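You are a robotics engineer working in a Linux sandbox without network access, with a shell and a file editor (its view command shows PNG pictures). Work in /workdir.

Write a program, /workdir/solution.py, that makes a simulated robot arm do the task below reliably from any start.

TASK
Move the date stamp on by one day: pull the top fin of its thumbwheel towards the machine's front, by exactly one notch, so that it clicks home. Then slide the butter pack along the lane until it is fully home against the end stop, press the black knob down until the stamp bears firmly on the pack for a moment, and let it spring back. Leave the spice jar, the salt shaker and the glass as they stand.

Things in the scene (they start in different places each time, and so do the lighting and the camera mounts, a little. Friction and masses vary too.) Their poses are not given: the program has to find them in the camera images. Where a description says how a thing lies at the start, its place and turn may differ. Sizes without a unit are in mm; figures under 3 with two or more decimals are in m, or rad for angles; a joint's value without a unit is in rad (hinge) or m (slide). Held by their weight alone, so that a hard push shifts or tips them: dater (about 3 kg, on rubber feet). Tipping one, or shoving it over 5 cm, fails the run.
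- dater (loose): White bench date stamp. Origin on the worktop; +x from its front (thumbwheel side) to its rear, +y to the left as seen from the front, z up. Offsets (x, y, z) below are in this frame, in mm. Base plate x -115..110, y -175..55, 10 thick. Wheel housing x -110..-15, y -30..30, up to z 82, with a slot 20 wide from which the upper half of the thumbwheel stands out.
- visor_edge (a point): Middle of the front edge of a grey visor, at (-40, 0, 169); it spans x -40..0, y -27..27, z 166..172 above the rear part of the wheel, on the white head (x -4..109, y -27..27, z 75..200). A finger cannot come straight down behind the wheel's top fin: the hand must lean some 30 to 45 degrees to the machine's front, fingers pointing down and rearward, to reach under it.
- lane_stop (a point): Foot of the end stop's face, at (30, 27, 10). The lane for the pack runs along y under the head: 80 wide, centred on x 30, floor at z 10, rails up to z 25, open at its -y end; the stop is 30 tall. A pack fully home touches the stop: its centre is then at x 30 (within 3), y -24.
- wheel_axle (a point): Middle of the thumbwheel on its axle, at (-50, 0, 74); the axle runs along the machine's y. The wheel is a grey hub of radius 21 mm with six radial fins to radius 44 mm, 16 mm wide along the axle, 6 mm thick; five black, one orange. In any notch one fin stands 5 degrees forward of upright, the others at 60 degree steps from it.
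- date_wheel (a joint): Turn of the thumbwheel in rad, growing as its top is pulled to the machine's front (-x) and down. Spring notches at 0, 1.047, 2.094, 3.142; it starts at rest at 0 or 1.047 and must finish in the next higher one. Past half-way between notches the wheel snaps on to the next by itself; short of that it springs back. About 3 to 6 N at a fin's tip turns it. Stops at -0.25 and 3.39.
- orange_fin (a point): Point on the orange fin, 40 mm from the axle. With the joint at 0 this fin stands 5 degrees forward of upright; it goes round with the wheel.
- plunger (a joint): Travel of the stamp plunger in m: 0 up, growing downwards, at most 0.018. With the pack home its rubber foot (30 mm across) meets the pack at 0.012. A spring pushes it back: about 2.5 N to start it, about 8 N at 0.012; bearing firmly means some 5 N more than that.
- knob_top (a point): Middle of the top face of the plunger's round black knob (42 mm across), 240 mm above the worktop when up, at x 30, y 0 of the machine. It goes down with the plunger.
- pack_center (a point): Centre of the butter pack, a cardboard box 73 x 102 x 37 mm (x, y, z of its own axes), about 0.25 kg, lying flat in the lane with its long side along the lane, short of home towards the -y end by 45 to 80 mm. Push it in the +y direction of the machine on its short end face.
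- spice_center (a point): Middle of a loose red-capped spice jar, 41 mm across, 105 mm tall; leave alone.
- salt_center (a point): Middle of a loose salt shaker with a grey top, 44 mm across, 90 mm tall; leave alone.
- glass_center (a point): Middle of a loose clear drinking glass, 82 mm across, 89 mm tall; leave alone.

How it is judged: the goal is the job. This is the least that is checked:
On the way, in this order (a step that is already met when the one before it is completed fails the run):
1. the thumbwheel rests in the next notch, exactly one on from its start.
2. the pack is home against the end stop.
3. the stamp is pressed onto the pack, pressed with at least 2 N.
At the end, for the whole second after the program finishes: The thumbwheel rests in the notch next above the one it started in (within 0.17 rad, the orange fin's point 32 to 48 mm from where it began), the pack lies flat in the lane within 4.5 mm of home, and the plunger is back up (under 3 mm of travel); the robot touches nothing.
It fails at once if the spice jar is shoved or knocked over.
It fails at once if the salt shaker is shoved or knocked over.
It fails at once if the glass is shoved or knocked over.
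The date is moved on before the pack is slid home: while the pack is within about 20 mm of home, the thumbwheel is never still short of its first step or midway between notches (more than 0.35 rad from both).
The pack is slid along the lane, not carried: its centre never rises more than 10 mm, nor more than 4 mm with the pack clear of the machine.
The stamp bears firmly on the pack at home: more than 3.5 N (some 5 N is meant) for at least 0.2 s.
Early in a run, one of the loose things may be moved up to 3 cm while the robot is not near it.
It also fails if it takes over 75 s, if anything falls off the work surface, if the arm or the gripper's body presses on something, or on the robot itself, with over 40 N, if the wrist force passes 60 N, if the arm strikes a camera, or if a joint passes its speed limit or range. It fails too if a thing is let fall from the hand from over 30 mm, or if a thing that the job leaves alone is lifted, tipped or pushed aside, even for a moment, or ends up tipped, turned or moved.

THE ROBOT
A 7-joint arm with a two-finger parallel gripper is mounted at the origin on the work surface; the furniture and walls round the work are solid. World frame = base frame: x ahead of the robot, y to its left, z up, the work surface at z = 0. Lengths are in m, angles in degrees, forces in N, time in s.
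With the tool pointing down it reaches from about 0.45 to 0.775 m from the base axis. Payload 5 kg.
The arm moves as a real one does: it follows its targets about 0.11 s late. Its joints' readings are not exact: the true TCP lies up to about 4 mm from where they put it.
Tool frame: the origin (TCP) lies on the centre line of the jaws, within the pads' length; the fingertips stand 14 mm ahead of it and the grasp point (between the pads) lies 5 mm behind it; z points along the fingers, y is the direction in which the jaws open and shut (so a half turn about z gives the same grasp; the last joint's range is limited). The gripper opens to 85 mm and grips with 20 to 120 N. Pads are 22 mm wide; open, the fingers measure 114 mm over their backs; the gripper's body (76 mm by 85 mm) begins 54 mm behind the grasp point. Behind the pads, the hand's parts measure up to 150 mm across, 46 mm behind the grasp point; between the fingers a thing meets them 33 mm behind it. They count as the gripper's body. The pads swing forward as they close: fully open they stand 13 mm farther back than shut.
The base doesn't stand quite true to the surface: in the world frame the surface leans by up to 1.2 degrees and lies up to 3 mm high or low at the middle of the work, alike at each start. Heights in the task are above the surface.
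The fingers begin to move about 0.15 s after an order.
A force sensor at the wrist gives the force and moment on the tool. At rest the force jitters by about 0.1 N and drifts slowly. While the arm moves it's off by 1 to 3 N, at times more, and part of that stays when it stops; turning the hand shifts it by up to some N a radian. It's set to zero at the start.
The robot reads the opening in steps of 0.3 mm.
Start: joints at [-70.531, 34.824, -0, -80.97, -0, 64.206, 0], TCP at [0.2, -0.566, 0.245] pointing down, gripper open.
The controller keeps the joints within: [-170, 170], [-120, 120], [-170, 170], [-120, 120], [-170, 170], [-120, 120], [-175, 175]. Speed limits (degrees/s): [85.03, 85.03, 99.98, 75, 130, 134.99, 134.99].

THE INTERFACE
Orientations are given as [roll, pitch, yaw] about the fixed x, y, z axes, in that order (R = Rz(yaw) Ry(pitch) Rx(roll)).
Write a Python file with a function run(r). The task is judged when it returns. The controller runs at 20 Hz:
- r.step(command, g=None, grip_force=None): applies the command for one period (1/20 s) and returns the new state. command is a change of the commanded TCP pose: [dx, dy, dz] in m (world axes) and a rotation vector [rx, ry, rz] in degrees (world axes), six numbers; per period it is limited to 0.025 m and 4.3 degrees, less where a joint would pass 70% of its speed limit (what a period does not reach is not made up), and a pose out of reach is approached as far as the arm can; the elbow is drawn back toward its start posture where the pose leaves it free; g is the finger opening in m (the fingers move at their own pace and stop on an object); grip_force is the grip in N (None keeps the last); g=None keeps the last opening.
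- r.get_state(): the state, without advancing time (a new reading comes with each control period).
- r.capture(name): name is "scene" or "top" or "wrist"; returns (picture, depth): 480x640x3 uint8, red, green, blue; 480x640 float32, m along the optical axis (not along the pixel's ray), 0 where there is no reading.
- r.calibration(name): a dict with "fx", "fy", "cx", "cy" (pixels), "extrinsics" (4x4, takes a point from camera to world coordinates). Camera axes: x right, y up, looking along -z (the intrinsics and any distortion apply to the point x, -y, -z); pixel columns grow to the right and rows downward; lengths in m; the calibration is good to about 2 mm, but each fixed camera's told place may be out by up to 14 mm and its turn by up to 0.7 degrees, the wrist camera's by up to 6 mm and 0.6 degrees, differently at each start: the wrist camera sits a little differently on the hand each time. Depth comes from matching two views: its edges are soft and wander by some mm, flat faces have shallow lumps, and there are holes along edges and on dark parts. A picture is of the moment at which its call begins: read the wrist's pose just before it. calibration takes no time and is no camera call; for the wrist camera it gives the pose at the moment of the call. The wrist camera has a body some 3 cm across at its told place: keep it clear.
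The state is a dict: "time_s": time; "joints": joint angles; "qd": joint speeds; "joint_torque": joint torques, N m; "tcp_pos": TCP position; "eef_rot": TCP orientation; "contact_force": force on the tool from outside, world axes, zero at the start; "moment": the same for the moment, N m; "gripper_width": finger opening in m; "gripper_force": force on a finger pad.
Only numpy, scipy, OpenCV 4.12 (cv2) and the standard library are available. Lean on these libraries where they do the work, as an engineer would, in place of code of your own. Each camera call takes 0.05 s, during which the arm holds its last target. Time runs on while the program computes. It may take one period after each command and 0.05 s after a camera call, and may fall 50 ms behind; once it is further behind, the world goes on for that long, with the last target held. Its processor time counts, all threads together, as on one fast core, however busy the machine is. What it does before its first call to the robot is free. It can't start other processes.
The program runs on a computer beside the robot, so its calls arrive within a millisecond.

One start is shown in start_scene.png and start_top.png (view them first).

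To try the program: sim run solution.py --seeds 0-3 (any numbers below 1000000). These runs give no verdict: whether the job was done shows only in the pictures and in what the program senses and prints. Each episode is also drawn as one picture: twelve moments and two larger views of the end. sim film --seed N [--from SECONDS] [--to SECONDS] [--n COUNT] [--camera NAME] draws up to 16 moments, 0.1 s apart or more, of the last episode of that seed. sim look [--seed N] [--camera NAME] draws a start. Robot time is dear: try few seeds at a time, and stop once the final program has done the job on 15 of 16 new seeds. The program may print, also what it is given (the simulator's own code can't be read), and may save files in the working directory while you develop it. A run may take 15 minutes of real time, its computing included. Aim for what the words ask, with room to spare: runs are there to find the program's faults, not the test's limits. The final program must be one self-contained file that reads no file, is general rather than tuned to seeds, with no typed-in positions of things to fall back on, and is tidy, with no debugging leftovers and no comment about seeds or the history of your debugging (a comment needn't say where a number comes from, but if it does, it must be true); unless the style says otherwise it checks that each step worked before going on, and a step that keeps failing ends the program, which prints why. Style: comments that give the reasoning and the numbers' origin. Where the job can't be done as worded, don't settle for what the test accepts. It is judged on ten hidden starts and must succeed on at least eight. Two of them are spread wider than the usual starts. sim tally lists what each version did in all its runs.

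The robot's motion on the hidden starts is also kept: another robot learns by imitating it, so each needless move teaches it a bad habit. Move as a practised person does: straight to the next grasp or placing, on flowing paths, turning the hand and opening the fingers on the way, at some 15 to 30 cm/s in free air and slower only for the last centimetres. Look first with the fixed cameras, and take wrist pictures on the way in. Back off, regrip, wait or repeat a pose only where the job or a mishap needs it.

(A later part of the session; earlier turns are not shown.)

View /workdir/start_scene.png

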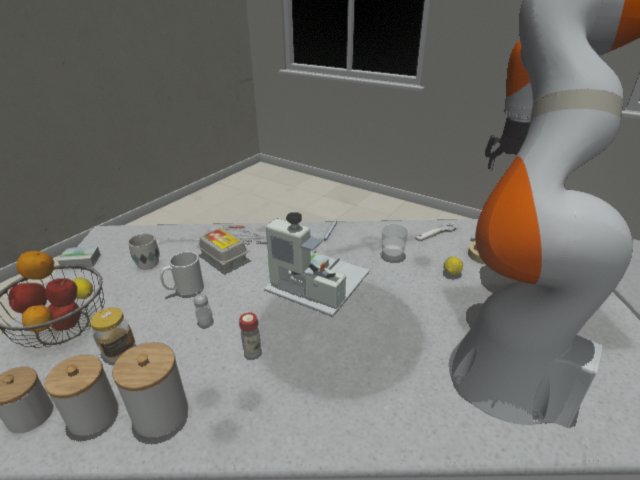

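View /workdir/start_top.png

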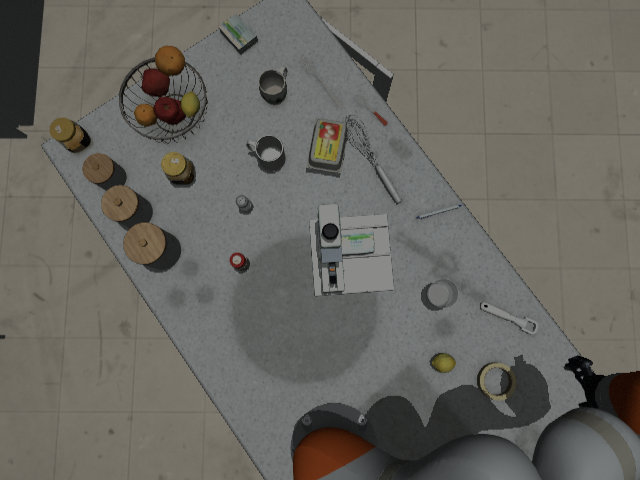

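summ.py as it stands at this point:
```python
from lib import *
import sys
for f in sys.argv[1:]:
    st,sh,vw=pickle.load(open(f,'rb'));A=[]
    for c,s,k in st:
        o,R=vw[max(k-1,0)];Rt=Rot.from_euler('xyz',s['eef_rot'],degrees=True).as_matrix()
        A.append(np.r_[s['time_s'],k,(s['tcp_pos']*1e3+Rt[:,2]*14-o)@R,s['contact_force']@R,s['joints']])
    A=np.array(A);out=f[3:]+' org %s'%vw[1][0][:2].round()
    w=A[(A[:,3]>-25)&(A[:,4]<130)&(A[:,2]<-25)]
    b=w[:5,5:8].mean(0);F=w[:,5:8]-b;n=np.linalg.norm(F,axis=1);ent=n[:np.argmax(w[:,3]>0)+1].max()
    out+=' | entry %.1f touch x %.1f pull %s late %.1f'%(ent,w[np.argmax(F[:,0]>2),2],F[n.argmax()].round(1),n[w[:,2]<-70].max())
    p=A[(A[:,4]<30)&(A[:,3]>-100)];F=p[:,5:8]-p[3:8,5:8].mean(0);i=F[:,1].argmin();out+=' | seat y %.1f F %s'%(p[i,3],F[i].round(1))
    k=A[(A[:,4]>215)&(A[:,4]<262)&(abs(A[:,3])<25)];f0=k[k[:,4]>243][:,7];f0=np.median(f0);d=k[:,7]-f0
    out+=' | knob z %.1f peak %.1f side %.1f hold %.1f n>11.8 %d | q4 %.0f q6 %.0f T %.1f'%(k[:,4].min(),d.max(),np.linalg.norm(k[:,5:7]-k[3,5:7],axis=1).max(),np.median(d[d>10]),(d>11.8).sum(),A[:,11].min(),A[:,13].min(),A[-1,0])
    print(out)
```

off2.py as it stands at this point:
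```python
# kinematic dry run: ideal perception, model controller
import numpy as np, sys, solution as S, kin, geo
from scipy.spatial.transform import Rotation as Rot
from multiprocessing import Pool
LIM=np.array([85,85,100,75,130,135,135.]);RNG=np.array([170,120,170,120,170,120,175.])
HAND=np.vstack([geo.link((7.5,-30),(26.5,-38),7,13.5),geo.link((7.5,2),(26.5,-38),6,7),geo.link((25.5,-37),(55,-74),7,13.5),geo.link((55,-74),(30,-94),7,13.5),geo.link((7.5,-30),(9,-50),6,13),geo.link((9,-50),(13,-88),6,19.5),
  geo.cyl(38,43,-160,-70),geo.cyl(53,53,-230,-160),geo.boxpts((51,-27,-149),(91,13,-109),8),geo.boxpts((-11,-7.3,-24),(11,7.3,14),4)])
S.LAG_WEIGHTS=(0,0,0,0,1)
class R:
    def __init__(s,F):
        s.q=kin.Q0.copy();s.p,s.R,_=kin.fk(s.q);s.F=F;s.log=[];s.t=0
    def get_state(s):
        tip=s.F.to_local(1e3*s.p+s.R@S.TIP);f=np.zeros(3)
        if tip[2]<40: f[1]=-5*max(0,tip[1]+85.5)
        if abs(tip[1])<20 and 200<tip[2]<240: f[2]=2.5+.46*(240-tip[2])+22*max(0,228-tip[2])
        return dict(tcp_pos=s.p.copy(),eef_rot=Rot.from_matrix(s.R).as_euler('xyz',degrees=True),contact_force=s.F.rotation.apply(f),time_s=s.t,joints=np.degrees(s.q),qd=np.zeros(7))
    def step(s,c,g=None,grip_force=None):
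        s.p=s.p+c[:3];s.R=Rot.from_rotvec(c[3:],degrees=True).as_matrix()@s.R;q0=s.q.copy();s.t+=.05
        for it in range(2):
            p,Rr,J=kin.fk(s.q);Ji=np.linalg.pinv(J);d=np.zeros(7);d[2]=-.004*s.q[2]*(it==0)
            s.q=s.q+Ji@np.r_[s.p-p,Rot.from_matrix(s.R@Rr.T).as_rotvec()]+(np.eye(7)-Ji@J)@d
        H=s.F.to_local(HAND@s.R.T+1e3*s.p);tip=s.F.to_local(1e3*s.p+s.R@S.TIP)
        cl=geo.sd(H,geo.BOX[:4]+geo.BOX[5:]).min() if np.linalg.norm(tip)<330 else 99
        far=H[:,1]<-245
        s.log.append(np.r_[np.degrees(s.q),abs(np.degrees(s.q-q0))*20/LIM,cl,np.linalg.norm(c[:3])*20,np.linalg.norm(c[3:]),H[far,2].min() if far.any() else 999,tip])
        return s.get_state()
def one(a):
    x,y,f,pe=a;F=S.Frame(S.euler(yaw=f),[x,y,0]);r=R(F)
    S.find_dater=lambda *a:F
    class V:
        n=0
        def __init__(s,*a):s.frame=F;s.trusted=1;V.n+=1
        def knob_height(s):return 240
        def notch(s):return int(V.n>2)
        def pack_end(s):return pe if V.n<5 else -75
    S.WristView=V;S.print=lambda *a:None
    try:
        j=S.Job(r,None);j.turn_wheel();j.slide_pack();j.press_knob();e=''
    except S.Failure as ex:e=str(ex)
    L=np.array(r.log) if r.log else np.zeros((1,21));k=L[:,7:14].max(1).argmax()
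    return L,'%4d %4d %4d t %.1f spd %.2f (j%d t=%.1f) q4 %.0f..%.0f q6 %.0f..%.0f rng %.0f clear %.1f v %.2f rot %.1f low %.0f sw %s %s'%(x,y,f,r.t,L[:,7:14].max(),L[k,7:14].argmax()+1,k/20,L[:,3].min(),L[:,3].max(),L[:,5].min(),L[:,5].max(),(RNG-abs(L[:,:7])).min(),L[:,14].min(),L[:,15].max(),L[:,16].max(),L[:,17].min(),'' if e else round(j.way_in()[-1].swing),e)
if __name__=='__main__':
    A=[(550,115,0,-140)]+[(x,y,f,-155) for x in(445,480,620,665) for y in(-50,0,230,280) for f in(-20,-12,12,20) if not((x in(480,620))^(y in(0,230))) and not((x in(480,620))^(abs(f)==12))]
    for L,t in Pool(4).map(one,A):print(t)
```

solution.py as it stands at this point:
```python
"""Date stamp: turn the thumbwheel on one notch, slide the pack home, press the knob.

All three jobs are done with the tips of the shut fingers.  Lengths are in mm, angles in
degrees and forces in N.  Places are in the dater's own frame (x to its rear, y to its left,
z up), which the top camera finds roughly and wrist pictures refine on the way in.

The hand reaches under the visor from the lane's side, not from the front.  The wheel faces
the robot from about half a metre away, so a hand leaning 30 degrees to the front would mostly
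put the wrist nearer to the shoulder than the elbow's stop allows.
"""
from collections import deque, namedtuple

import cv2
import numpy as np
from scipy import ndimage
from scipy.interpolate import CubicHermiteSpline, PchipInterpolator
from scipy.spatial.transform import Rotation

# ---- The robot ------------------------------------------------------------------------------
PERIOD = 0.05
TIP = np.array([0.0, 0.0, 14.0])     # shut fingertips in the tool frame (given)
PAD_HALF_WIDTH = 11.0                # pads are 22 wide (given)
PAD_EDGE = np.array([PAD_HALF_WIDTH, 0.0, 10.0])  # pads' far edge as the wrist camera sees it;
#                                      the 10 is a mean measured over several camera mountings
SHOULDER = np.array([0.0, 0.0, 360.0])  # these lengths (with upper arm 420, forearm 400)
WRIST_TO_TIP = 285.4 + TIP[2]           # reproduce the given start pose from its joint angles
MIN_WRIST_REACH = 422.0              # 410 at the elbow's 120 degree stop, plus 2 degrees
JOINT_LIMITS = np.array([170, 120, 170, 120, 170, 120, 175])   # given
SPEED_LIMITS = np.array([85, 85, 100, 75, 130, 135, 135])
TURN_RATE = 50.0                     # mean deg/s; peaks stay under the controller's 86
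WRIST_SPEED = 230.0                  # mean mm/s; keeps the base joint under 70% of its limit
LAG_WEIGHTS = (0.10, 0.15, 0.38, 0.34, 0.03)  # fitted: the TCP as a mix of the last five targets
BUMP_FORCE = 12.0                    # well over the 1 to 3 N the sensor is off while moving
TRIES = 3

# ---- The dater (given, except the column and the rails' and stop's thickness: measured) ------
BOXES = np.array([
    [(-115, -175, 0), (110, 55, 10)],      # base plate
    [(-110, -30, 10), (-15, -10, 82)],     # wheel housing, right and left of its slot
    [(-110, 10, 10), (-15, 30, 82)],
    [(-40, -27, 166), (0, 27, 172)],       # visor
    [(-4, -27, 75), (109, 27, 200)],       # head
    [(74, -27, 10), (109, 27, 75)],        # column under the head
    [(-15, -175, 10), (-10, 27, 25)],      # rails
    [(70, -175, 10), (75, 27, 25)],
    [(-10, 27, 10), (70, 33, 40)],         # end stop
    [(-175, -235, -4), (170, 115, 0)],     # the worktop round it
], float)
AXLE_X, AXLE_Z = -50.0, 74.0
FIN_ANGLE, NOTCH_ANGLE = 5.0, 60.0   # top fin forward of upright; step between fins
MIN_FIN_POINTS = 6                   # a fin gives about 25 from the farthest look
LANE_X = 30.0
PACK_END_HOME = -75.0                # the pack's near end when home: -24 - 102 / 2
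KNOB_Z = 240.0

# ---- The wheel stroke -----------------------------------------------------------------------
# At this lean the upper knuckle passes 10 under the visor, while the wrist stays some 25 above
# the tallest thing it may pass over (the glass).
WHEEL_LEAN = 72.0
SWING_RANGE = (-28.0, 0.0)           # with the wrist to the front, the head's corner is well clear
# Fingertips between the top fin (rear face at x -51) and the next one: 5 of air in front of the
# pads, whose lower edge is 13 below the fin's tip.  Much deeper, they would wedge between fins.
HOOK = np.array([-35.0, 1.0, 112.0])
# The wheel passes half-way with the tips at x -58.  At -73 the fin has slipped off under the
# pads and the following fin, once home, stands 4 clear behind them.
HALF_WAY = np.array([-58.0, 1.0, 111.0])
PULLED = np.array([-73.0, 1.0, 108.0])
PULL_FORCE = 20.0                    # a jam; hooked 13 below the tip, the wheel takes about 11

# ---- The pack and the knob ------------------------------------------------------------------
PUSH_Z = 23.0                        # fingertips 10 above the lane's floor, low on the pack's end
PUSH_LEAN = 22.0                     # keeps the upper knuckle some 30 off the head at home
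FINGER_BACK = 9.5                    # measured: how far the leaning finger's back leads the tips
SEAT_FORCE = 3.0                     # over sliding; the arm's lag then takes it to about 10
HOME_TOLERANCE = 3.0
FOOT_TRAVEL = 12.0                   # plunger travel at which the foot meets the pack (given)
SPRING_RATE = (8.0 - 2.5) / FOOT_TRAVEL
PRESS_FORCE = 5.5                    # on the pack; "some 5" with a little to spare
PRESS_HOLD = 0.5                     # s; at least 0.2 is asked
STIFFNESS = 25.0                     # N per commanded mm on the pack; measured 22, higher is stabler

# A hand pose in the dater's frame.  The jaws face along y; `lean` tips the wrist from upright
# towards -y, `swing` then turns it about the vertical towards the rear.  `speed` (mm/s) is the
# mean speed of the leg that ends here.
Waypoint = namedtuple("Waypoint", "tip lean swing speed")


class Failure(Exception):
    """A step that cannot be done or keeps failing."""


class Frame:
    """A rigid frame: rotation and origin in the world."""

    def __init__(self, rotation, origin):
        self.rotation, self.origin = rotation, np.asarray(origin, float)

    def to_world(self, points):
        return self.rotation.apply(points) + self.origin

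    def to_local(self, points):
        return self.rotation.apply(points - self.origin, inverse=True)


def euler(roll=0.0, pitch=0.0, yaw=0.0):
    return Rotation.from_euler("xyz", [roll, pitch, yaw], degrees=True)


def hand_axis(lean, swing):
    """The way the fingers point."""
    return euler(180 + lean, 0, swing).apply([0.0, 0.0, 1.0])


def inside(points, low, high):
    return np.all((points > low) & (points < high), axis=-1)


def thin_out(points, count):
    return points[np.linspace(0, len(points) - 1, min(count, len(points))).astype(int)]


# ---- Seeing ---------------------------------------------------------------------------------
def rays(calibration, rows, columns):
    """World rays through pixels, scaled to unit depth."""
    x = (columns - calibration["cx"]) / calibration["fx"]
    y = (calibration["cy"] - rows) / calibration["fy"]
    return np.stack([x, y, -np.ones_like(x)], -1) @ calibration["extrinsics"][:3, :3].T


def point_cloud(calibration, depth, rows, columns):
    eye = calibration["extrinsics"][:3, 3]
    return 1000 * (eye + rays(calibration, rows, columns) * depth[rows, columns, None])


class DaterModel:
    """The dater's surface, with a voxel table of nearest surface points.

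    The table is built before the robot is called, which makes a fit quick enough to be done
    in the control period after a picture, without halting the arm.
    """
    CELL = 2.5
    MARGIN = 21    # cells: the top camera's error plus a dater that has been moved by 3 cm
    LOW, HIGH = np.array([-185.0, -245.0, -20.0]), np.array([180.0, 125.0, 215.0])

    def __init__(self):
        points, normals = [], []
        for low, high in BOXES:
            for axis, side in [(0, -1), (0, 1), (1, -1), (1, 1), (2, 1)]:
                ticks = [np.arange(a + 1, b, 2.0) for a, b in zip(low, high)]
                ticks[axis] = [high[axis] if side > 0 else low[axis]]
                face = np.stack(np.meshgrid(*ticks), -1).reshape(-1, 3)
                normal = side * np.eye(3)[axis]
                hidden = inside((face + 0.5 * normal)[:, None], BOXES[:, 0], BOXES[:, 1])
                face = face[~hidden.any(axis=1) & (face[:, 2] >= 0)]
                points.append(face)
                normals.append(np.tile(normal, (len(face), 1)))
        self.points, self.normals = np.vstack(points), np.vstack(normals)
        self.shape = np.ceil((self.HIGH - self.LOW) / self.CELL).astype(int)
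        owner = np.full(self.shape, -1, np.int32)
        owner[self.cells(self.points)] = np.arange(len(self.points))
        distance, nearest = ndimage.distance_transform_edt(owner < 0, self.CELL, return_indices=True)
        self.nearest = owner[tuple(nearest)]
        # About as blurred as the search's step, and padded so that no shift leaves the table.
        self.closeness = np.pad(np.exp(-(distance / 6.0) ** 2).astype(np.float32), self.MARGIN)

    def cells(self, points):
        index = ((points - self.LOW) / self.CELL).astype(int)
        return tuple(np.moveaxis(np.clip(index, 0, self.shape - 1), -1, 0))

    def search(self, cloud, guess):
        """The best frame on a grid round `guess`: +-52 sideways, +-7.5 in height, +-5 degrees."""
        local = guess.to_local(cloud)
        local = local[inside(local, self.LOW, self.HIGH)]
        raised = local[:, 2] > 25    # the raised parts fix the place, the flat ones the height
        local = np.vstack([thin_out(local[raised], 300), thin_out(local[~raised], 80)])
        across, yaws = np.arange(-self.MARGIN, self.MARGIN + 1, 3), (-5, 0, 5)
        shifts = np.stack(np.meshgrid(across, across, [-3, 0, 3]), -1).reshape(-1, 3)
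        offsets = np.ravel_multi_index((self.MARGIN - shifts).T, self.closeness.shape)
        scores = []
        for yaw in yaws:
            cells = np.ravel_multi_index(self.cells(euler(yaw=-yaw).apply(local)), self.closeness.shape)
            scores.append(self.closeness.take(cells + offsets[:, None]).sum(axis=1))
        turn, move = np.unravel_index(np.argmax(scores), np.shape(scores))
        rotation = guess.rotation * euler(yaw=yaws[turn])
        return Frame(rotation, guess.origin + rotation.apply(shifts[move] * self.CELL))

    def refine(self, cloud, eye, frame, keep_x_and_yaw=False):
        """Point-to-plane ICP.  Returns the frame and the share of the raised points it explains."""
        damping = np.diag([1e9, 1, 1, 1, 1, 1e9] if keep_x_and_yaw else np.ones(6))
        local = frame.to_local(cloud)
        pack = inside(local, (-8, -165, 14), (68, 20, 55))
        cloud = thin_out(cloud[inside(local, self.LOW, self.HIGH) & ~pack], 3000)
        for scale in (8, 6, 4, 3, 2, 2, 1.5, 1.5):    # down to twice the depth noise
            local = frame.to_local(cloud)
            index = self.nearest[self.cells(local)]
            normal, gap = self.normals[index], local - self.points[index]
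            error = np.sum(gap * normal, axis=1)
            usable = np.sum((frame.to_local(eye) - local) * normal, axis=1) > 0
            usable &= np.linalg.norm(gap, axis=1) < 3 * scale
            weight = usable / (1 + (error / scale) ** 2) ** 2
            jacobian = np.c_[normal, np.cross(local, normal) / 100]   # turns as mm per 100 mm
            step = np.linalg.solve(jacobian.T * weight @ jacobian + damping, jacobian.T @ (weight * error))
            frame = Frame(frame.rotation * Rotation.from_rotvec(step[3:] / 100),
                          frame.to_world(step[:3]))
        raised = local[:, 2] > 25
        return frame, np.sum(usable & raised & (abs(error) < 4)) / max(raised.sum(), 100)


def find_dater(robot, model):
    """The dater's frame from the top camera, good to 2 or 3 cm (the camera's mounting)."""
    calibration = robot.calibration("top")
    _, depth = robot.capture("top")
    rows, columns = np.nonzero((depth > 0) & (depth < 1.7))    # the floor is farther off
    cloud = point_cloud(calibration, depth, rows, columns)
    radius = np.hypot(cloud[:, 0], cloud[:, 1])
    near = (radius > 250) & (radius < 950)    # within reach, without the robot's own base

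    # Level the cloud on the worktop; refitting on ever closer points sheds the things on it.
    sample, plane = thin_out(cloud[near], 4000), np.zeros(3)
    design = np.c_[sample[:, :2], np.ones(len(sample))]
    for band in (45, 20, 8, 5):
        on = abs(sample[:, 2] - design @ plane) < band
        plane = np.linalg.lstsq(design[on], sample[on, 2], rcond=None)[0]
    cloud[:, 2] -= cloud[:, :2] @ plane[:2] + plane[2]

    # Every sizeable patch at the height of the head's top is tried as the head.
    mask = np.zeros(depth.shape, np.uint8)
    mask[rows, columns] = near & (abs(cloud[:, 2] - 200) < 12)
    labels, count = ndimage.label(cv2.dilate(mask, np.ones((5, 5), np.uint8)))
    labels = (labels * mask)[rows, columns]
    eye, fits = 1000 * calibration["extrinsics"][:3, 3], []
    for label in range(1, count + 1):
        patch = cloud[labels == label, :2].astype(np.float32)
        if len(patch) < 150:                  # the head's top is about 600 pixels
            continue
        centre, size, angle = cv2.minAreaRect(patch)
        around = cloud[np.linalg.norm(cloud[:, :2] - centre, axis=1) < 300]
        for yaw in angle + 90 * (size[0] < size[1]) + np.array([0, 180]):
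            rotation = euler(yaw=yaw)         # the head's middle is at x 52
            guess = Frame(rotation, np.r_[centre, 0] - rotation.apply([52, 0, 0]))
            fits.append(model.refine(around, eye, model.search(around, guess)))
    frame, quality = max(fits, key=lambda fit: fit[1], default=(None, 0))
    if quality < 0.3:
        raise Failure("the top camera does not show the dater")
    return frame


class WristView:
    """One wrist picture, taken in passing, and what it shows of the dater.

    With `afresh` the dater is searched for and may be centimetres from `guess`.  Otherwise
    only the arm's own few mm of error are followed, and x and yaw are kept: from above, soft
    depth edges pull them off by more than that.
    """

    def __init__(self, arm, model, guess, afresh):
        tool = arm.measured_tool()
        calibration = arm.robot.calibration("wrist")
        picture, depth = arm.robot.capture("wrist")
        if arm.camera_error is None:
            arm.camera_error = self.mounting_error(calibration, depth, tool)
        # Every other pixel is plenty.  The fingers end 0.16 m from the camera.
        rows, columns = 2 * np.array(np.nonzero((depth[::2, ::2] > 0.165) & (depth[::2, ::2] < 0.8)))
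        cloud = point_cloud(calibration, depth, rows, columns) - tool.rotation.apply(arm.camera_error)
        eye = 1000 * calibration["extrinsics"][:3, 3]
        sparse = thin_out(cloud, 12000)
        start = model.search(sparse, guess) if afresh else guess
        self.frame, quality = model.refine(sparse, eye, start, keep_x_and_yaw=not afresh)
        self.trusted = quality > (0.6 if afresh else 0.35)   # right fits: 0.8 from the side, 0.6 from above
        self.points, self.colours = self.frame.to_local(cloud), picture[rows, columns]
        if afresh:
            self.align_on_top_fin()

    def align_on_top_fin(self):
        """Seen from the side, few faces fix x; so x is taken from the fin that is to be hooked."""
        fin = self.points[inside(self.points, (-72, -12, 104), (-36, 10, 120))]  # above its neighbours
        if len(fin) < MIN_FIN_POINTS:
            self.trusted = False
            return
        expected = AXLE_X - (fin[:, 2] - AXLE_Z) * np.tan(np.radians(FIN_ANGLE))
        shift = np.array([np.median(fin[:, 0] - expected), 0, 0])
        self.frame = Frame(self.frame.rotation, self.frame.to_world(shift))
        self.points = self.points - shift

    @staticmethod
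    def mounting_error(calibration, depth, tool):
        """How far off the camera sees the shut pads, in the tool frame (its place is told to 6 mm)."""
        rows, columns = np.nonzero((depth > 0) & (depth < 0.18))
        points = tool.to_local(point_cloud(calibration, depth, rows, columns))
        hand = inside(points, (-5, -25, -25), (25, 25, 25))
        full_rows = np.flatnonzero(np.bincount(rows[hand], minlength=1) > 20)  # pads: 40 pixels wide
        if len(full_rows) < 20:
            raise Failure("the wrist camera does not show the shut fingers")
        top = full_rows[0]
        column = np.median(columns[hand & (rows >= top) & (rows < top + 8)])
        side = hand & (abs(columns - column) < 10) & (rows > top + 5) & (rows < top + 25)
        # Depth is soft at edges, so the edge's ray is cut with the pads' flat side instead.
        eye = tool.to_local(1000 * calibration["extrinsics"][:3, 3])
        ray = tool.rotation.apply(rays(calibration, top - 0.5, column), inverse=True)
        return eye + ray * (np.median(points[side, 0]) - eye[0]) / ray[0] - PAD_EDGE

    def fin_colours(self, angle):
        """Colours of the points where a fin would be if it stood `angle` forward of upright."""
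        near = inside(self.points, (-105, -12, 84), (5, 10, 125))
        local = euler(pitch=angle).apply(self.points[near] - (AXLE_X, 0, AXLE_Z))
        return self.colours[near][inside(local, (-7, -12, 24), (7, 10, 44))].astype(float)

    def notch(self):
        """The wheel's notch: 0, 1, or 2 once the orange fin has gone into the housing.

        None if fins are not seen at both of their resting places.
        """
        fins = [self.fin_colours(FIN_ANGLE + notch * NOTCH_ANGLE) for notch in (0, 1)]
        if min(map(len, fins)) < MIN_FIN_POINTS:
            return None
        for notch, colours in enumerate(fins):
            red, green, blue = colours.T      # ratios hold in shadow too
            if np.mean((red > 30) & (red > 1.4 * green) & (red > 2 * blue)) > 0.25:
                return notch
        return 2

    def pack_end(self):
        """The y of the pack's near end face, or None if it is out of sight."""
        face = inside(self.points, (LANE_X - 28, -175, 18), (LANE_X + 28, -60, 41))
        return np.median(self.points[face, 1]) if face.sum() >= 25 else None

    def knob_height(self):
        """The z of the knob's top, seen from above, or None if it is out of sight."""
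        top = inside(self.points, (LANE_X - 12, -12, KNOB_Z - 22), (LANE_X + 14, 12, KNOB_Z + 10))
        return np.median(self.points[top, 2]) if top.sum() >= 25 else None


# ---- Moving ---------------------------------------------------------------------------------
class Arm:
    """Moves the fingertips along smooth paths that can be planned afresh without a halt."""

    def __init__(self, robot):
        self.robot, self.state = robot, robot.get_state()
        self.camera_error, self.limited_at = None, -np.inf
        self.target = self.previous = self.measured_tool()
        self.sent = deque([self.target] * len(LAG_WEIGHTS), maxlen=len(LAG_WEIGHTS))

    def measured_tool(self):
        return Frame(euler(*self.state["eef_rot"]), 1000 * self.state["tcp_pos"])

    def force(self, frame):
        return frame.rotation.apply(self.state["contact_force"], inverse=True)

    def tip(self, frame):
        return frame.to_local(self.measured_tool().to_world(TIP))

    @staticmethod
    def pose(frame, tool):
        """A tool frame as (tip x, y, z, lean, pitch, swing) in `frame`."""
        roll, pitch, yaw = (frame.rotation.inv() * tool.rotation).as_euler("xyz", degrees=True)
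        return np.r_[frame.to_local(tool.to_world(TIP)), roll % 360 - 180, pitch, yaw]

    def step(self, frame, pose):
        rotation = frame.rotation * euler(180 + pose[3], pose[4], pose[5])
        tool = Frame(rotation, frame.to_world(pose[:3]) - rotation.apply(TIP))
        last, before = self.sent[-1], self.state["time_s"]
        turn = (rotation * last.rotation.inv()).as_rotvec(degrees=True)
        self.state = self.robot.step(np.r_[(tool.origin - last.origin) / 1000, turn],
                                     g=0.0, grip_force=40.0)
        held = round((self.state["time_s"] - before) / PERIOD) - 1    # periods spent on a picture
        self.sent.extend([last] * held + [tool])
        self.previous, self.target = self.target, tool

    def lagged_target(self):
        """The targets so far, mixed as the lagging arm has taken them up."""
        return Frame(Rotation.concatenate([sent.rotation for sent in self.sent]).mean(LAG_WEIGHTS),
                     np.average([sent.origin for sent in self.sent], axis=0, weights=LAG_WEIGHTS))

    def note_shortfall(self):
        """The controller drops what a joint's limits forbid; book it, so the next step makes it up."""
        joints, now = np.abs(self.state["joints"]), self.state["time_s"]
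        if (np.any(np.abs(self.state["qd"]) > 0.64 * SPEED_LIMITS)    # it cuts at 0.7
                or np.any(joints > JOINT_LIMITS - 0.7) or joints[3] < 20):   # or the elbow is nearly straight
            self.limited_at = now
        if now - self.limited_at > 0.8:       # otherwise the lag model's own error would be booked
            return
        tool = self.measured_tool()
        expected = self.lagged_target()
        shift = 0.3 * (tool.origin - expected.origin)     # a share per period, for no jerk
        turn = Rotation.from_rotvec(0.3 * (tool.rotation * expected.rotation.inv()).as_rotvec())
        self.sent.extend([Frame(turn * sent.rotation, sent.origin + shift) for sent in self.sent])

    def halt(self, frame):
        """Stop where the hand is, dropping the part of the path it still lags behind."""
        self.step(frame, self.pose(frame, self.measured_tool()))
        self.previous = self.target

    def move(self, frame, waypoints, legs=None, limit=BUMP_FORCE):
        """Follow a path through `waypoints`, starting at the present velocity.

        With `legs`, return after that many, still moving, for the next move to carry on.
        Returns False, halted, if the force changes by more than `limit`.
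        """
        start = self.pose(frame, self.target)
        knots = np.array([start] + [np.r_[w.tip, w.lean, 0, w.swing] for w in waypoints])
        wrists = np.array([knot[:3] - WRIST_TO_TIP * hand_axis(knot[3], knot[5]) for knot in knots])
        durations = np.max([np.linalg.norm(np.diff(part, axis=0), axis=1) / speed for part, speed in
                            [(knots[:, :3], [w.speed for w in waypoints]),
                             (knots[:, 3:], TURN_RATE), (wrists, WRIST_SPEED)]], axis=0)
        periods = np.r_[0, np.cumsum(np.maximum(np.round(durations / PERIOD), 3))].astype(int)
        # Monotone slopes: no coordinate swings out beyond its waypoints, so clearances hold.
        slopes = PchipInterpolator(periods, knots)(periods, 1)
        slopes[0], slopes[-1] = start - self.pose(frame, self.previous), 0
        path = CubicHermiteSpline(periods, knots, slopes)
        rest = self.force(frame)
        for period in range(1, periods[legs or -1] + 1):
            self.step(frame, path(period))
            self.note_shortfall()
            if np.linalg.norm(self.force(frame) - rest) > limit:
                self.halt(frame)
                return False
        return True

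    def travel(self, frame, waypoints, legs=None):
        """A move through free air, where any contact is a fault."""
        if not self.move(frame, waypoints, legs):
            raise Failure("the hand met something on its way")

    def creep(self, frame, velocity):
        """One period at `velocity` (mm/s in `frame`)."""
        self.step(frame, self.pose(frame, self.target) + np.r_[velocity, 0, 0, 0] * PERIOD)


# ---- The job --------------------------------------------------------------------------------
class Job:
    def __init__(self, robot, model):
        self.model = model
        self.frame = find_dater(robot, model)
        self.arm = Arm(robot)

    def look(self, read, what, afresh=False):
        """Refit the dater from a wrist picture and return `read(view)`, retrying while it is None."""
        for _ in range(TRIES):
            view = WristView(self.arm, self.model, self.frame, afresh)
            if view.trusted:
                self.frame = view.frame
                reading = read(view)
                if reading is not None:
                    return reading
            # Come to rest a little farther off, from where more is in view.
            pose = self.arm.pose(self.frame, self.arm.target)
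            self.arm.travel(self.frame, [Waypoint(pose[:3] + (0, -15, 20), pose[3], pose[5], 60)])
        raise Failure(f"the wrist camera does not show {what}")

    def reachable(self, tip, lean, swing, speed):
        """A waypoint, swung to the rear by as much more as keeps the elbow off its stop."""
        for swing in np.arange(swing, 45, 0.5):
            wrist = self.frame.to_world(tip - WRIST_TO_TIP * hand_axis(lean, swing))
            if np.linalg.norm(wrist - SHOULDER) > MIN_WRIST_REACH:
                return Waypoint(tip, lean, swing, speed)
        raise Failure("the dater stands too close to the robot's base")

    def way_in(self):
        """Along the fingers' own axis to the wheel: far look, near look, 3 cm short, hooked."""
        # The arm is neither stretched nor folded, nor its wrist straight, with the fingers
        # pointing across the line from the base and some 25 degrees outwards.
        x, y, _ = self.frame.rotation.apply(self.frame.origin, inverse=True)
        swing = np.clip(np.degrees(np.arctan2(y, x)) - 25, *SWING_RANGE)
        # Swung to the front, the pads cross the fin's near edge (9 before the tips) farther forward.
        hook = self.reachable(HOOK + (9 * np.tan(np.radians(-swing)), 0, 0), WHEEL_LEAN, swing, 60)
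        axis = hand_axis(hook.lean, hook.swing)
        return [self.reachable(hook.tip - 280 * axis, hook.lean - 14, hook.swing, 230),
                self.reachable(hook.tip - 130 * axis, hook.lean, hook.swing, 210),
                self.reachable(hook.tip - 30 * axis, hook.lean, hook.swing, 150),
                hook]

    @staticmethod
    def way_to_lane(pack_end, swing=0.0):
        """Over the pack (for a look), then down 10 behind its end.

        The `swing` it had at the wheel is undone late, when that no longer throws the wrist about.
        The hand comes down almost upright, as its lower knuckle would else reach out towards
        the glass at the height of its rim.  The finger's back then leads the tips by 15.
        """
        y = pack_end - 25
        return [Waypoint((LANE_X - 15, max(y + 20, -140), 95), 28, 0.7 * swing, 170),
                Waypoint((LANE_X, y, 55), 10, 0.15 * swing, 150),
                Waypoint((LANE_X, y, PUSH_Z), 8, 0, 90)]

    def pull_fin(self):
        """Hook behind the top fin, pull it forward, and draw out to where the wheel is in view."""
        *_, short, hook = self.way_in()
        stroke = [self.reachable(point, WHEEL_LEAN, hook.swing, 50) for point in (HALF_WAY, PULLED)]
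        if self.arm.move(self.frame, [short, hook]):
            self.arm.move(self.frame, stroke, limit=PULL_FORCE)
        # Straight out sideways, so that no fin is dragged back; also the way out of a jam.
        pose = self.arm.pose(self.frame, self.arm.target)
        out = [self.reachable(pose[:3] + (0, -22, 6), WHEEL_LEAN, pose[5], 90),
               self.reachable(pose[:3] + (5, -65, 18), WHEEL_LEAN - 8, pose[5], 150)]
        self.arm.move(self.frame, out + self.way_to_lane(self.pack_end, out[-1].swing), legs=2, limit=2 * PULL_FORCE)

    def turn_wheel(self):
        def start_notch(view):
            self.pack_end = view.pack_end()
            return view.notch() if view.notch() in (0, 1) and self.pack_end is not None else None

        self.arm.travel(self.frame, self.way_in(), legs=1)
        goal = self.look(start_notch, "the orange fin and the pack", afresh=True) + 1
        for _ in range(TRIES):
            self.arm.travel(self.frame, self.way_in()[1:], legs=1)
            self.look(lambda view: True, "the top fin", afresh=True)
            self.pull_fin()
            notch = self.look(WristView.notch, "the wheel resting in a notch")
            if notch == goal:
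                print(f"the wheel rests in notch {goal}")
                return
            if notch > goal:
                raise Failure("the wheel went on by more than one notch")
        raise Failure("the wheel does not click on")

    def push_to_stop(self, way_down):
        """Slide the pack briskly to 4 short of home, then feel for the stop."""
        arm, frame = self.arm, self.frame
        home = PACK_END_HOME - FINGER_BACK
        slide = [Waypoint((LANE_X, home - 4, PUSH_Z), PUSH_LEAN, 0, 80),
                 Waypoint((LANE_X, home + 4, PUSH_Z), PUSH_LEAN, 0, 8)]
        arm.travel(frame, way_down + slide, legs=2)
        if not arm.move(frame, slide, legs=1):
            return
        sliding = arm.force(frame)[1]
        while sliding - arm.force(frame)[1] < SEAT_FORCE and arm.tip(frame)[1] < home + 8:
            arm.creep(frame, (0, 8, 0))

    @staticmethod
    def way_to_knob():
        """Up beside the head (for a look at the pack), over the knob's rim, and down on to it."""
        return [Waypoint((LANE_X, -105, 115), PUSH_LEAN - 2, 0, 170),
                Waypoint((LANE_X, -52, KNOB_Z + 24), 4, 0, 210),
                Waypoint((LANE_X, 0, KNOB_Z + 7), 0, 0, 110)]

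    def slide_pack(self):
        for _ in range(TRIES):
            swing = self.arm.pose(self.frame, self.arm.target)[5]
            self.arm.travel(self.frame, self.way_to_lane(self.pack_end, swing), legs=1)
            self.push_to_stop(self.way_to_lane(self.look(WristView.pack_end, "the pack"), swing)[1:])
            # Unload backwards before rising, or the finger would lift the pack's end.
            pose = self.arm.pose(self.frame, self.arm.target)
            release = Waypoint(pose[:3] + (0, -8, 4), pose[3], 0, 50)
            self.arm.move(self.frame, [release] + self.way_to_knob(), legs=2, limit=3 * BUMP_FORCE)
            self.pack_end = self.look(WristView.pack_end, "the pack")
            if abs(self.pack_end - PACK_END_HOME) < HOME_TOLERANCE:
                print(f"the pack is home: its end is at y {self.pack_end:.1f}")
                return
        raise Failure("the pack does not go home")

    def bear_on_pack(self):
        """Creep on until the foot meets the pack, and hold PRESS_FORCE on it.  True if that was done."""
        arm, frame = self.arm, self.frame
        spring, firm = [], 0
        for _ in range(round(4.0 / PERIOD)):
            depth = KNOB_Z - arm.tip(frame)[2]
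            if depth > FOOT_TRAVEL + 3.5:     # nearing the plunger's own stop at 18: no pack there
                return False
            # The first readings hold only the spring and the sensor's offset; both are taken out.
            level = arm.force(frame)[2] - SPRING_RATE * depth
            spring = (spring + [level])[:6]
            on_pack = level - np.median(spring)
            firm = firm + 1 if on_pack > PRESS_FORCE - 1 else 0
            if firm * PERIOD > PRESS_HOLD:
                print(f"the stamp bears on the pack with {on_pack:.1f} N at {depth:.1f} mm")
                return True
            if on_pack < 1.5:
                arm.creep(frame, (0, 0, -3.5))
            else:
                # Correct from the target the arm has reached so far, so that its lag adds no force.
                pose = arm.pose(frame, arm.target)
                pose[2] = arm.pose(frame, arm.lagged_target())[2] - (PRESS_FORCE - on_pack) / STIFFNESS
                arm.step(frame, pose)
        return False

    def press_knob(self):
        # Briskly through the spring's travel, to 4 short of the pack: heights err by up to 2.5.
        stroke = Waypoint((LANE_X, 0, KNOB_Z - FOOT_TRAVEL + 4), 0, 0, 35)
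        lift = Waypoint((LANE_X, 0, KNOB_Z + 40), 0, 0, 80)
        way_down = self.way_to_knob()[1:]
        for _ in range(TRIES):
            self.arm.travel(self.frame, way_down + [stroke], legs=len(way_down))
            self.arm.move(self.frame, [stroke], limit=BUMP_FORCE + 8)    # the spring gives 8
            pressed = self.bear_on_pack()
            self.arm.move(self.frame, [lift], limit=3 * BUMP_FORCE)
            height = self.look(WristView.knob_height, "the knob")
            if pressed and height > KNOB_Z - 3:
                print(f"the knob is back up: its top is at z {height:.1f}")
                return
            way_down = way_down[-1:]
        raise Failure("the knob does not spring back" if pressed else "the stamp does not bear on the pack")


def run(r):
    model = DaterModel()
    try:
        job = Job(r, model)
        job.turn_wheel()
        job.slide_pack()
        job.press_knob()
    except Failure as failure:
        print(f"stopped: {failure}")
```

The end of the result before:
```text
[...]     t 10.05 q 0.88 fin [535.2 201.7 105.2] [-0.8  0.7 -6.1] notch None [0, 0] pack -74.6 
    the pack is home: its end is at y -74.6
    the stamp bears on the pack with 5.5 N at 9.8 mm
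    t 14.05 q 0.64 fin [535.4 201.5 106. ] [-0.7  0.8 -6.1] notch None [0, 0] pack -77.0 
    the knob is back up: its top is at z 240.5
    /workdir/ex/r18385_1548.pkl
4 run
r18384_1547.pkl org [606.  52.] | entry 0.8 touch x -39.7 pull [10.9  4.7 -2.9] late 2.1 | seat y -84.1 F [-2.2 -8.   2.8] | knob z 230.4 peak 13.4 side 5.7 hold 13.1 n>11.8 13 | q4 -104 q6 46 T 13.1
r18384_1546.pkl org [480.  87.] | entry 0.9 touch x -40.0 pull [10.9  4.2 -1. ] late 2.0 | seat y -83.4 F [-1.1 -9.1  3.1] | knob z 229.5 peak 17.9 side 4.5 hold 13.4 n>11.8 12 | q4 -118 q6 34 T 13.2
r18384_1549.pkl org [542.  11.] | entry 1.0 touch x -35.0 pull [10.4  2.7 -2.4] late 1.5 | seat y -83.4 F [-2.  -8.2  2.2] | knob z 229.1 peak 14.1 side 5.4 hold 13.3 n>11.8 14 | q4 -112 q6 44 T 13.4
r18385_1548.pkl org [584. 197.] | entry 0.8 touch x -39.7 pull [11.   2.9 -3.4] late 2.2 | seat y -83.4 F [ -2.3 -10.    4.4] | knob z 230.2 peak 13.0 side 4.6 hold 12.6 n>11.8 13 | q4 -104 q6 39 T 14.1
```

```bash
cd /workdir; python3 - <<'E'
s=open('solution.py').read()
def rep(a,b):
    global s
    assert s.count(a)==1,(s.count(a),a); s=s.replace(a,b)
rep('''also the way out of a jam.
''','''also the way out of a jam.
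        # Half of a swing to the front is undone, or the fingers would hide the front fin.
''')
rep("WHEEL_LEAN - 8, pose[5], 150)","WHEEL_LEAN - 8, max(pose[5], pose[5] / 2), 150)")
rep('''to 4 short of the pack: heights err by up to 2.5.
        stroke = Waypoint((LANE_X, 0, KNOB_Z - FOOT_TRAVEL + 4)''','''to 4.5 short of the pack: heights err by up to 3.
        stroke = Waypoint((LANE_X, 0, KNOB_Z - FOOT_TRAVEL + 4.5)''')
open('solution.py','w').write(s)
E
OMP_NUM_THREADS=1 python3 off2.py | cut -c1-120
cat > tA.py <<'E'
MIN_WRIST_REACH = 490.0
E
cat > tB.py <<'E'
SWING_RANGE = (-28.0, -28.0)
_fd0 = find_dater
def find_dater(*a):
    f = _fd0(*a); return Frame(f.rotation * euler(yaw=3), f.origin + (32, -28, 0))
_look0 = Job.look
def _look(self, read, what, afresh=False):
    o = _look0(self, read, what, afresh)
    if what.startswith('the orange'): self.frame = Frame(self.frame.rotation, self.frame.origin + (22, 20, 0))
    return o
Job.look = _look
E
cat > tC.py <<'E'
_look0 = Job.look; _n = {}
def _look(self, read, what, afresh=False):
    o = _look0(self, read, what, afresh); _n[what] = _n.get(what, 0) + 1
    if what == 'the top fin' and _n[what] == 1: self.frame = Frame(self.frame.rotation, self.frame.to_world([-17., 0, -3]))
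    if what == 'the pack' and _n[what] == 1: self.frame = Frame(self.frame.rotation, self.frame.to_world([0., -15, 0]))
    return o
Job.look = _look
E
for t in A:5 B:8 C:9; do cat solution.py t${t%:*}.py wrap.py > dev${t%:*}.py; sim run dev${t%:*}.py --seeds ${t#*:}-${t#*:} > out.txt; cat out.txt; python3 summ.py $(grep -o 'ex/r[0-9_]*.pkl' out.txt); done
```

```text
 550  115    0 t 13.3 spd 0.59 (j1 t=6.2) q4 -110..-79 q6 42..74 rng 10 clear 8.2 v 0.30 rot 3.3 low 132 sw -13 
 445  -50  -20 t 12.7 spd 0.52 (j1 t=5.4) q4 -118..-81 q6 31..79 rng 2 clear 7.4 v 0.28 rot 3.6 low 91 sw -10 
 445  -50   20 t 13.3 spd 0.47 (j4 t=4.8) q4 -104..-70 q6 48..97 rng 16 clear 7.4 v 0.23 rot 3.6 low 91 sw -28 
 445  280  -20 t 14.1 spd 0.68 (j1 t=6.8) q4 -122..-81 q6 11..66 rng -2 clear 5.8 v 0.30 rot 3.0 low 91 sw 16 
 445  280   20 t 14.0 spd 0.50 (j1 t=6.4) q4 -115..-81 q6 38..74 rng 5 clear 7.4 v 0.31 rot 2.9 low 91 sw -13 
 480    0  -12 t 12.9 spd 0.51 (j1 t=5.5) q4 -118..-81 q6 35..76 rng 2 clear 7.4 v 0.30 rot 3.3 low 91 sw -13 
 480    0   12 t 13.2 spd 0.49 (j4 t=4.8) q4 -111..-81 q6 46..84 rng 9 clear 7.4 v 0.29 rot 3.5 low 91 sw -28 
 480  230  -12 t 13.8 spd 0.68 (j1 t=6.5) q4 -118..-81 q6 23..67 rng 2 clear 7.4 v 0.30 rot 3.0 low 91 sw 1 
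 480  230   12 t 13.9 spd 0.51 (j1 t=6.2) q4 -114..-81 q6 38..74 rng 6 clear 7.4 v 0.30 rot 2.9 low 91 sw -11 
 620    0  -12 t 13.2 spd 0.45 (j1 t=5.5) q4 -102..-67 q6 47..74 rng 18 clear 7.4 v 0.30 rot 2.9 low 91 sw -13 
 620    0   12 t 13.5 spd 0.65 (j4 t=5.0) q4 -91..-54 q6 60..85 rng 29 clear 7.4 v 0.31 rot 3.0 low 91 sw -28 
 620  230  -12 t 14.0 spd 0.58 (j1 t=6.3) q4 -105..-57 q6 34..79 rng 15 clear 7.4 v 0.30 rot 2.9 low 91 sw 0 
 620  230   12 t 14.2 spd 0.46 (j4 t=5.8) q4 -95..-56 q6 46..79 rng 25 clear 7.4 v 0.30 rot 2.9 low 91 sw -17 
 665  -50  -20 t 13.2 spd 0.44 (j1 t=5.5) q4 -95..-54 q6 48..80 rng 25 clear 7.4 v 0.30 rot 2.9 low 91 sw -9 
 665  -50   20 t 13.6 spd 0.93 (j4 t=5.2) q4 -81..-10 q6 64..111 rng 9 clear 7.4 v 0.31 rot 3.0 low 91 sw -28 
 665  280  -20 t 14.3 spd 0.70 (j1 t=6.6) q4 -107..-38 q6 19..87 rng 13 clear 7.4 v 0.30 rot 2.9 low 91 sw 0 
 665  280   20 t 14.6 spd 0.63 (j4 t=6.2) q4 -92..-35 q6 49..89 rng 28 clear 7.4 v 0.31 rot 3.0 low 91 sw -22 
seed 5: ran (14.55 s)
  peaks (forces smoothed over 0.04 s; joint_speed as a share of its limit): {'wrist_N': 16.39, 'joint_speed': 0.58}
  printed:
    top [432.2  92.5 110.3] [ 0.1  0.2 -4.9]
    t 2.00 q 0.89 fin [432.5  93.1 105.6] [-0.7  0.7 -5. ] notch 0 [29, 45] pack -140.3 [3.3 2.1 1.1]
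    t 2.75 q 0.91 fin [432.7  93.1 106.3] [-0.7  0.7 -5.2] notch 0 [88, 48] pack -138.1 
    t 5.30 q 0.76 fin [432.6  92.2 106.4] [-0.7  0.7 -5.2] notch 1 [222, 252] pack None 
    the wheel rests in notch 1
    t 6.05 q 0.86 fin [432.5  91.6 106.5] [-0.7  0.6 -5.2] notch 1 [188, 210] pack -140.1 
    t 9.15 q 0.87 fin [432.6  91.4 106.6] [-0.8  0.7 -5.2] notch None [0, 0] pack -74.6 
    the pack is home: its end is at y -74.6
    the stamp bears on the pack with 5.5 N at 9.6 mm
    t 13.20 q 0.80 fin [432.3  91.3 106.6] [-0.7  0.5 -5.2] notch None [0, 0] pack -75.7 
    the knob is back up: its top is at z 240.6
    /workdir/ex/r18430_1648.pkl
seed 5 drawn, picture: /workdir/pics/film_18_5.png
1 run
r18430_1648.pkl org [481.  87.] | entry 0.7 touch x -42.8 pull [10.8  6.  -1.8] late 1.9 | seat y -83.6 F [-0.5 -7.   1.9] | knob z 230.3 peak 16.6 side 4.3 hold 13.2 n>11.8 16 | q4 -107 q6 34 T 13.2
seed 8: ran (14.75 s)
  peaks (forces smoothed over 0.04 s; joint_speed as a share of its limit): {'wrist_N': 17.23, 'joint_speed': 0.49}
  printed:
    top [482.7  39.1 110.1] [ 0.2  0.  10.4]
    t 1.90 q 0.90 fin [449.1  77.9 104.3] [-0.7  1.1  6.5] notch 1 [22, 36] pack -139.0 [-2.2 -1.5 -2.3]
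    t 2.90 q 0.90 fin [449.8  78.  105.5] [-0.8  1.   6.6] notch 1 [78, 111] pack -138.7 
    t 5.45 q 0.88 fin [450.1  77.5 106.1] [-0.7  1.1  6.6] notch 2 [162, 71] pack None 
    the wheel rests in notch 2
    t 6.20 q 0.89 fin [450.2  76.4 106.6] [-0.8  1.   6.6] notch None [119, 3] pack -139.2 
    t 9.50 q 0.86 fin [450.1  76.2 107. ] [-0.9  1.   6.6] notch None [0, 0] pack -74.5 
    the pack is home: its end is at y -74.5
    the stamp bears on the pack with 5.5 N at 9.8 mm
    t 13.40 q 0.75 fin [449.7  76.  107.4] [-0.8  0.8  6.6] notch None [0, 0] pack -78.5 
    the knob is back up: its top is at z 240.5
    /workdir/ex/r18449_1677.pkl
seed 8 drawn, picture: /workdir/pics/film_19_8.png
1 run
r18449_1677.pkl org [498.  82.] | entry 1.0 touch x -33.9 pull [10.3  1.8 -2.2] late 2.2 | seat y -83.0 F [-0.8 -7.3  2. ] | knob z 230.2 peak 17.5 side 5.2 hold 13.4 n>11.8 12 | q4 -118 q6 41 T 13.4
seed 9: ran (7.2 s)
  peaks (forces smoothed over 0.04 s; joint_speed as a share of its limit): {'wrist_N': 38.09, 'joint_speed': 0.51}
  printed:
    top [542.5  55.4 109.9] [-0.  -0.   6.2]
    t 2.05 q 0.90 fin [524.8  48.1 104.4] [-0.7  0.5  6.1] notch 1 [30, 51] pack -124.4 [-0.8  2.7 -2.3]
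    t 2.75 q 0.91 fin [524.9  48.5 104.9] [-0.8  0.4  6.1] notch 1 [68, 108] pack -124.5 
    t 4.55 q 0.79 fin [508.5  49.1 106. ] [-0.3  0.8  6. ] notch None [0, 0] pack -82.1 
    t 5.00 q 0.80 fin [507.8  49.  106. ] [-0.4  0.4  6.1] notch None [0, 0] pack -102.3 
    t 5.45 q 0.75 fin [507.8  48.9 105.7] [-0.4  0.4  6.1] notch None [0, 0] pack -110.3 
    stopped: the wrist camera does not show the wheel resting in a notch
    /workdir/ex/r18463_1706.pkl
seed 9 drawn, picture: /workdir/pics/film_20_9.png
1 run
Traceback (most recent call last):
  File "/workdir/summ.py", line 11, in <module>
    out+=' | entry %.1f touch x %.1f pull %s late %.1f'%(ent,w[np.argmax(F[:,0]>2),2],F[n.argmax()].round(1),n[w[:,2]<-70].max())
                                                                                                             ~~~~~~~~~~~~~~~~~^^
ValueError: zero-size array to reduction operation maximum which has no identity
```

```bash
cd /workdir; python3 - <<'E'
s=open('solution.py').read()
def rep(a,b):
    global s
    assert s.count(a)==1,(s.count(a),a); s=s.replace(a,b)
rep('''    """The way the fingers point."""
    return euler(180 + lean, 0, swing).apply([0.0, 0.0, 1.0])
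''','''    """The way the fingers point, for one pose or for arrays of them."""
    lean, swing = np.radians(np.broadcast_arrays(lean, swing))
    return np.stack([-np.sin(swing) * np.sin(lean), np.cos(swing) * np.sin(lean), -np.cos(lean)], -1)
''')
rep("np.array([knot[:3] - WRIST_TO_TIP * hand_axis(knot[3], knot[5]) for knot in knots])","knots[:, :3] - WRIST_TO_TIP * hand_axis(knots[:, 3], knots[:, 5])")
rep("MIN_WRIST_REACH = 422.0              # 410 at the elbow's 120 degree stop, plus 2 degrees","WRIST_REACH = (422.0, 785.0)         # from the shoulder, with the elbow bent 118 and 34 degrees")
a=s.index('    def look(self');b=s.index('    def way_in(')
s=s[:a]+'''    def glance(self, afresh=False):
        """One wrist picture; the dater's frame follows it.  None if the dater does not fit it."""
        view = WristView(self.arm, self.model, self.frame, afresh)
        if not view.trusted:
            return None
        self.frame = view.frame
        return view

    def look(self, what, *readings, afresh=False):
        """Take wrist pictures until one gives all the `readings` (WristView methods); return those."""
        for _ in range(TRIES):
            view = self.glance(afresh)
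            if view:
                values = [read(view) for read in readings]
                if None not in values:
                    return values
            # Come to rest a little farther off, from where more is in view.
            here = self.arm.pose(self.frame, self.arm.target)
            self.arm.travel(self.frame, [Waypoint(here[:3] + (0, -15, 20), here[3], here[5], 60)])
        raise Failure(f"the wrist camera does not show {what}")

    def reachable(self, tip, lean, swing, speed):
        """A waypoint, with the nearest swing that keeps the elbow off its stop and off straight."""
        swings = np.r_[swing, np.arange(-45, 45, 0.5)]
        wrists = self.frame.to_world(tip - WRIST_TO_TIP * hand_axis(lean, swings))
        reach = np.linalg.norm(wrists - SHOULDER, axis=1)
        swings = swings[(reach > WRIST_REACH[0]) & (reach < WRIST_REACH[1])]
        if not len(swings):
            raise Failure("the thumbwheel is out of the arm's reach")
        return Waypoint(tip, lean, swings[np.argmin(abs(swings - swing))], speed)

'''+s[b:]
a=s.index('    def turn_wheel(self');b=s.index('    def push_to_stop(')
s=s[:a]+'''    def turn_wheel(self):
        self.arm.travel(self.frame, self.way_in(), legs=1)
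        start, self.pack_end = self.look("the wheel and the pack", WristView.start_notch,
                                         WristView.pack_end, afresh=True)
        self.arm.travel(self.frame, self.way_in()[1:], legs=1)
        self.look("the top fin", afresh=True)
        for _ in range(TRIES):
            self.pull_fin()
            view = self.glance()
            notch = view.notch() if view else None
            if notch != start + 1:
                # A miss may have shifted the dater, so it is found afresh before another pull.
                self.arm.travel(self.frame, self.way_in()[1:2])
                notch, = self.look("the wheel resting in a notch", WristView.notch, afresh=True)
            if notch == start + 1:
                print(f"the wheel went from notch {start} to {notch}")
                return
            if notch > start:
                raise Failure("the wheel went on by more than one notch")
        raise Failure("the wheel does not click on")

'''+s[b:]
rep('''    def pack_end(self):''','''    def start_notch(self):
        """As `notch`, but the wheel starts in 0 or 1, so anything else is a misreading."""
        notch = self.notch()
        return notch if notch in (0, 1) else None

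    def pack_end(self):''')
rep('''            self.push_to_stop(self.way_to_lane(self.look(WristView.pack_end, "the pack"), swing)[1:])''','''            self.pack_end, = self.look("the pack", WristView.pack_end)
            self.push_to_stop(self.way_to_lane(self.pack_end, swing)[1:])''')
rep('''self.pack_end = self.look(WristView.pack_end, "the pack")''','''self.pack_end, = self.look("the pack", WristView.pack_end)''')
rep('''height = self.look(WristView.knob_height, "the knob")''','''height, = self.look("the knob", WristView.knob_height)''')
rep("        self.arm = Arm(robot)\n","        self.arm = Arm(robot)\n        self.pack_end = None\n")
rep("def way_to_lane(pack_end, swing=0.0)","def way_to_lane(pack_end, swing)")
open('solution.py','w').write(s)
s=open('off2.py').read()
s=s.replace("        def notch(s)","        def start_notch(s):return 0\n        def notch(s)")
open('off2.py','w').write(s)
E
OMP_NUM_THREADS=1 python3 off2.py | cut -c1-120
cat > tC.py <<'E'
_look0 = Job.look; _n = {}
def _look(self, what, *a, **k):
    o = _look0(self, what, *a, **k); _n[what] = _n.get(what, 0) + 1
    if what == 'the top fin' and _n[what] == 1: self.frame = Frame(self.frame.rotation, self.frame.to_world([-17., 0, -3]))
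    if what == 'the pack' and _n[what] == 1: self.frame = Frame(self.frame.rotation, self.frame.to_world([0., -15, 0]))
    return o
Job.look = _look
E
cat solution.py tC.py wrap.py > devC.py; sim run devC.py --seeds 9-9
```

```text
 550  115    0 t 13.2 spd 0.59 (j1 t=6.2) q4 -110..-79 q6 42..74 rng 10 clear 8.2 v 0.30 rot 3.3 low 132 sw -13 
 445  -50  -20 t 12.7 spd 0.52 (j1 t=5.5) q4 -118..-81 q6 31..79 rng 2 clear 7.4 v 0.28 rot 3.5 low 91 sw -10 
 445  -50   20 t 13.3 spd 0.47 (j4 t=4.8) q4 -104..-70 q6 48..97 rng 16 clear 7.4 v 0.23 rot 3.6 low 91 sw -28 
 445  280  -20 t 14.1 spd 0.68 (j1 t=6.8) q4 -122..-81 q6 11..66 rng -2 clear 5.8 v 0.30 rot 3.0 low 91 sw 16 
 445  280   20 t 14.0 spd 0.50 (j1 t=6.4) q4 -115..-81 q6 38..74 rng 5 clear 7.4 v 0.31 rot 2.9 low 91 sw -13 
 480    0  -12 t 12.9 spd 0.51 (j1 t=5.5) q4 -118..-81 q6 35..76 rng 2 clear 7.4 v 0.30 rot 3.3 low 91 sw -13 
 480    0   12 t 13.2 spd 0.49 (j4 t=4.8) q4 -111..-81 q6 46..84 rng 9 clear 7.4 v 0.29 rot 3.5 low 91 sw -28 
 480  230  -12 t 13.8 spd 0.68 (j1 t=6.5) q4 -118..-81 q6 23..67 rng 2 clear 7.4 v 0.30 rot 3.0 low 91 sw 1 
 480  230   12 t 13.9 spd 0.51 (j1 t=6.2) q4 -114..-81 q6 38..74 rng 6 clear 7.4 v 0.30 rot 2.9 low 91 sw -11 
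 620    0  -12 t 13.2 spd 0.45 (j1 t=5.5) q4 -102..-67 q6 47..74 rng 18 clear 7.4 v 0.30 rot 2.9 low 91 sw -13 
 620    0   12 t 13.5 spd 0.65 (j4 t=5.0) q4 -91..-54 q6 60..85 rng 29 clear 7.4 v 0.31 rot 3.0 low 91 sw -28 
 620  230  -12 t 14.0 spd 0.58 (j1 t=6.3) q4 -105..-57 q6 34..79 rng 15 clear 7.4 v 0.30 rot 2.9 low 91 sw 0 
 620  230   12 t 14.2 spd 0.46 (j4 t=5.8) q4 -95..-56 q6 46..79 rng 25 clear 7.4 v 0.30 rot 2.9 low 91 sw -17 
 665  -50  -20 t 13.2 spd 0.44 (j1 t=5.5) q4 -95..-54 q6 48..80 rng 25 clear 7.4 v 0.30 rot 2.9 low 91 sw -9 
 665  -50   20 t 13.6 spd 0.93 (j4 t=5.2) q4 -82..-10 q6 64..103 rng 17 clear 7.4 v 0.31 rot 3.0 low 91 sw -28 
 665  280  -20 t 14.3 spd 0.70 (j1 t=6.6) q4 -107..-38 q6 19..87 rng 13 clear 7.4 v 0.30 rot 2.9 low 91 sw 0 
 665  280   20 t 14.6 spd 0.63 (j4 t=6.2) q4 -92..-35 q6 49..89 rng 28 clear 7.4 v 0.31 rot 3.0 low 91 sw -22 
seed 9: ran (21.1 s)
  peaks (forces smoothed over 0.04 s; joint_speed as a share of its limit): {'wrist_N': 38.08, 'joint_speed': 0.57}
  printed:
    top [542.5  55.4 109.9] [-0.  -0.   6.2]
    t 2.05 q 0.90 fin [524.8  48.1 104.4] [-0.7  0.5  6.1] notch 1 [30, 51] pack -124.4 [-0.8  2.7 -2.3]
    t 2.75 q 0.91 fin [524.9  48.5 104.9] [-0.8  0.4  6.1] notch 1 [68, 108] pack -124.5 
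    t 4.55 q 0.79 fin [508.4  49.1 106. ] [-0.3  0.7  6. ] notch None [0, 0] pack -82.1 
    t 5.15 q 0.90 fin [525.1  52.  105.2] [-0.8  0.3  5.3] notch 1 [73, 136] pack -122.7 
    t 7.95 q 0.88 fin [525.5  51.8 105.6] [-0.7  0.4  5.3] notch 2 [172, 53] pack None 
    the wheel went from notch 1 to 2
    t 8.75 q 0.90 fin [525.6  51.4 105.9] [-0.7  0.5  5.3] notch None [101, 0] pack -124.4 
    t 12.70 q 0.84 fin [525.5  51.4 106.2] [-0.7  0.4  5.3] notch None [37, 0] pack -82.5 
    t 13.00 q 0.87 fin [525.5  51.4 106. ] [-0.7  0.4  5.3] notch None [21, 0] pack -82.0 
    t 15.60 q 0.86 fin [525.4  51.4 106.2] [-0.7  0.4  5.3] notch None [0, 0] pack -75.0 
    the pack is home: its end is at y -75.0
    the stamp bears on the pack with 5.5 N at 10.0 mm
    t 19.75 q 0.74 fin [525.2  51.3 106.3] [-0.7  0.3  5.3] notch None [0, 0] pack -76.4 
    the knob is back up: its top is at z 240.8
    /workdir/ex/r18521_1761.pkl
seed 9 drawn, picture: /workdir/pics/film_21_9.png
1 run
```

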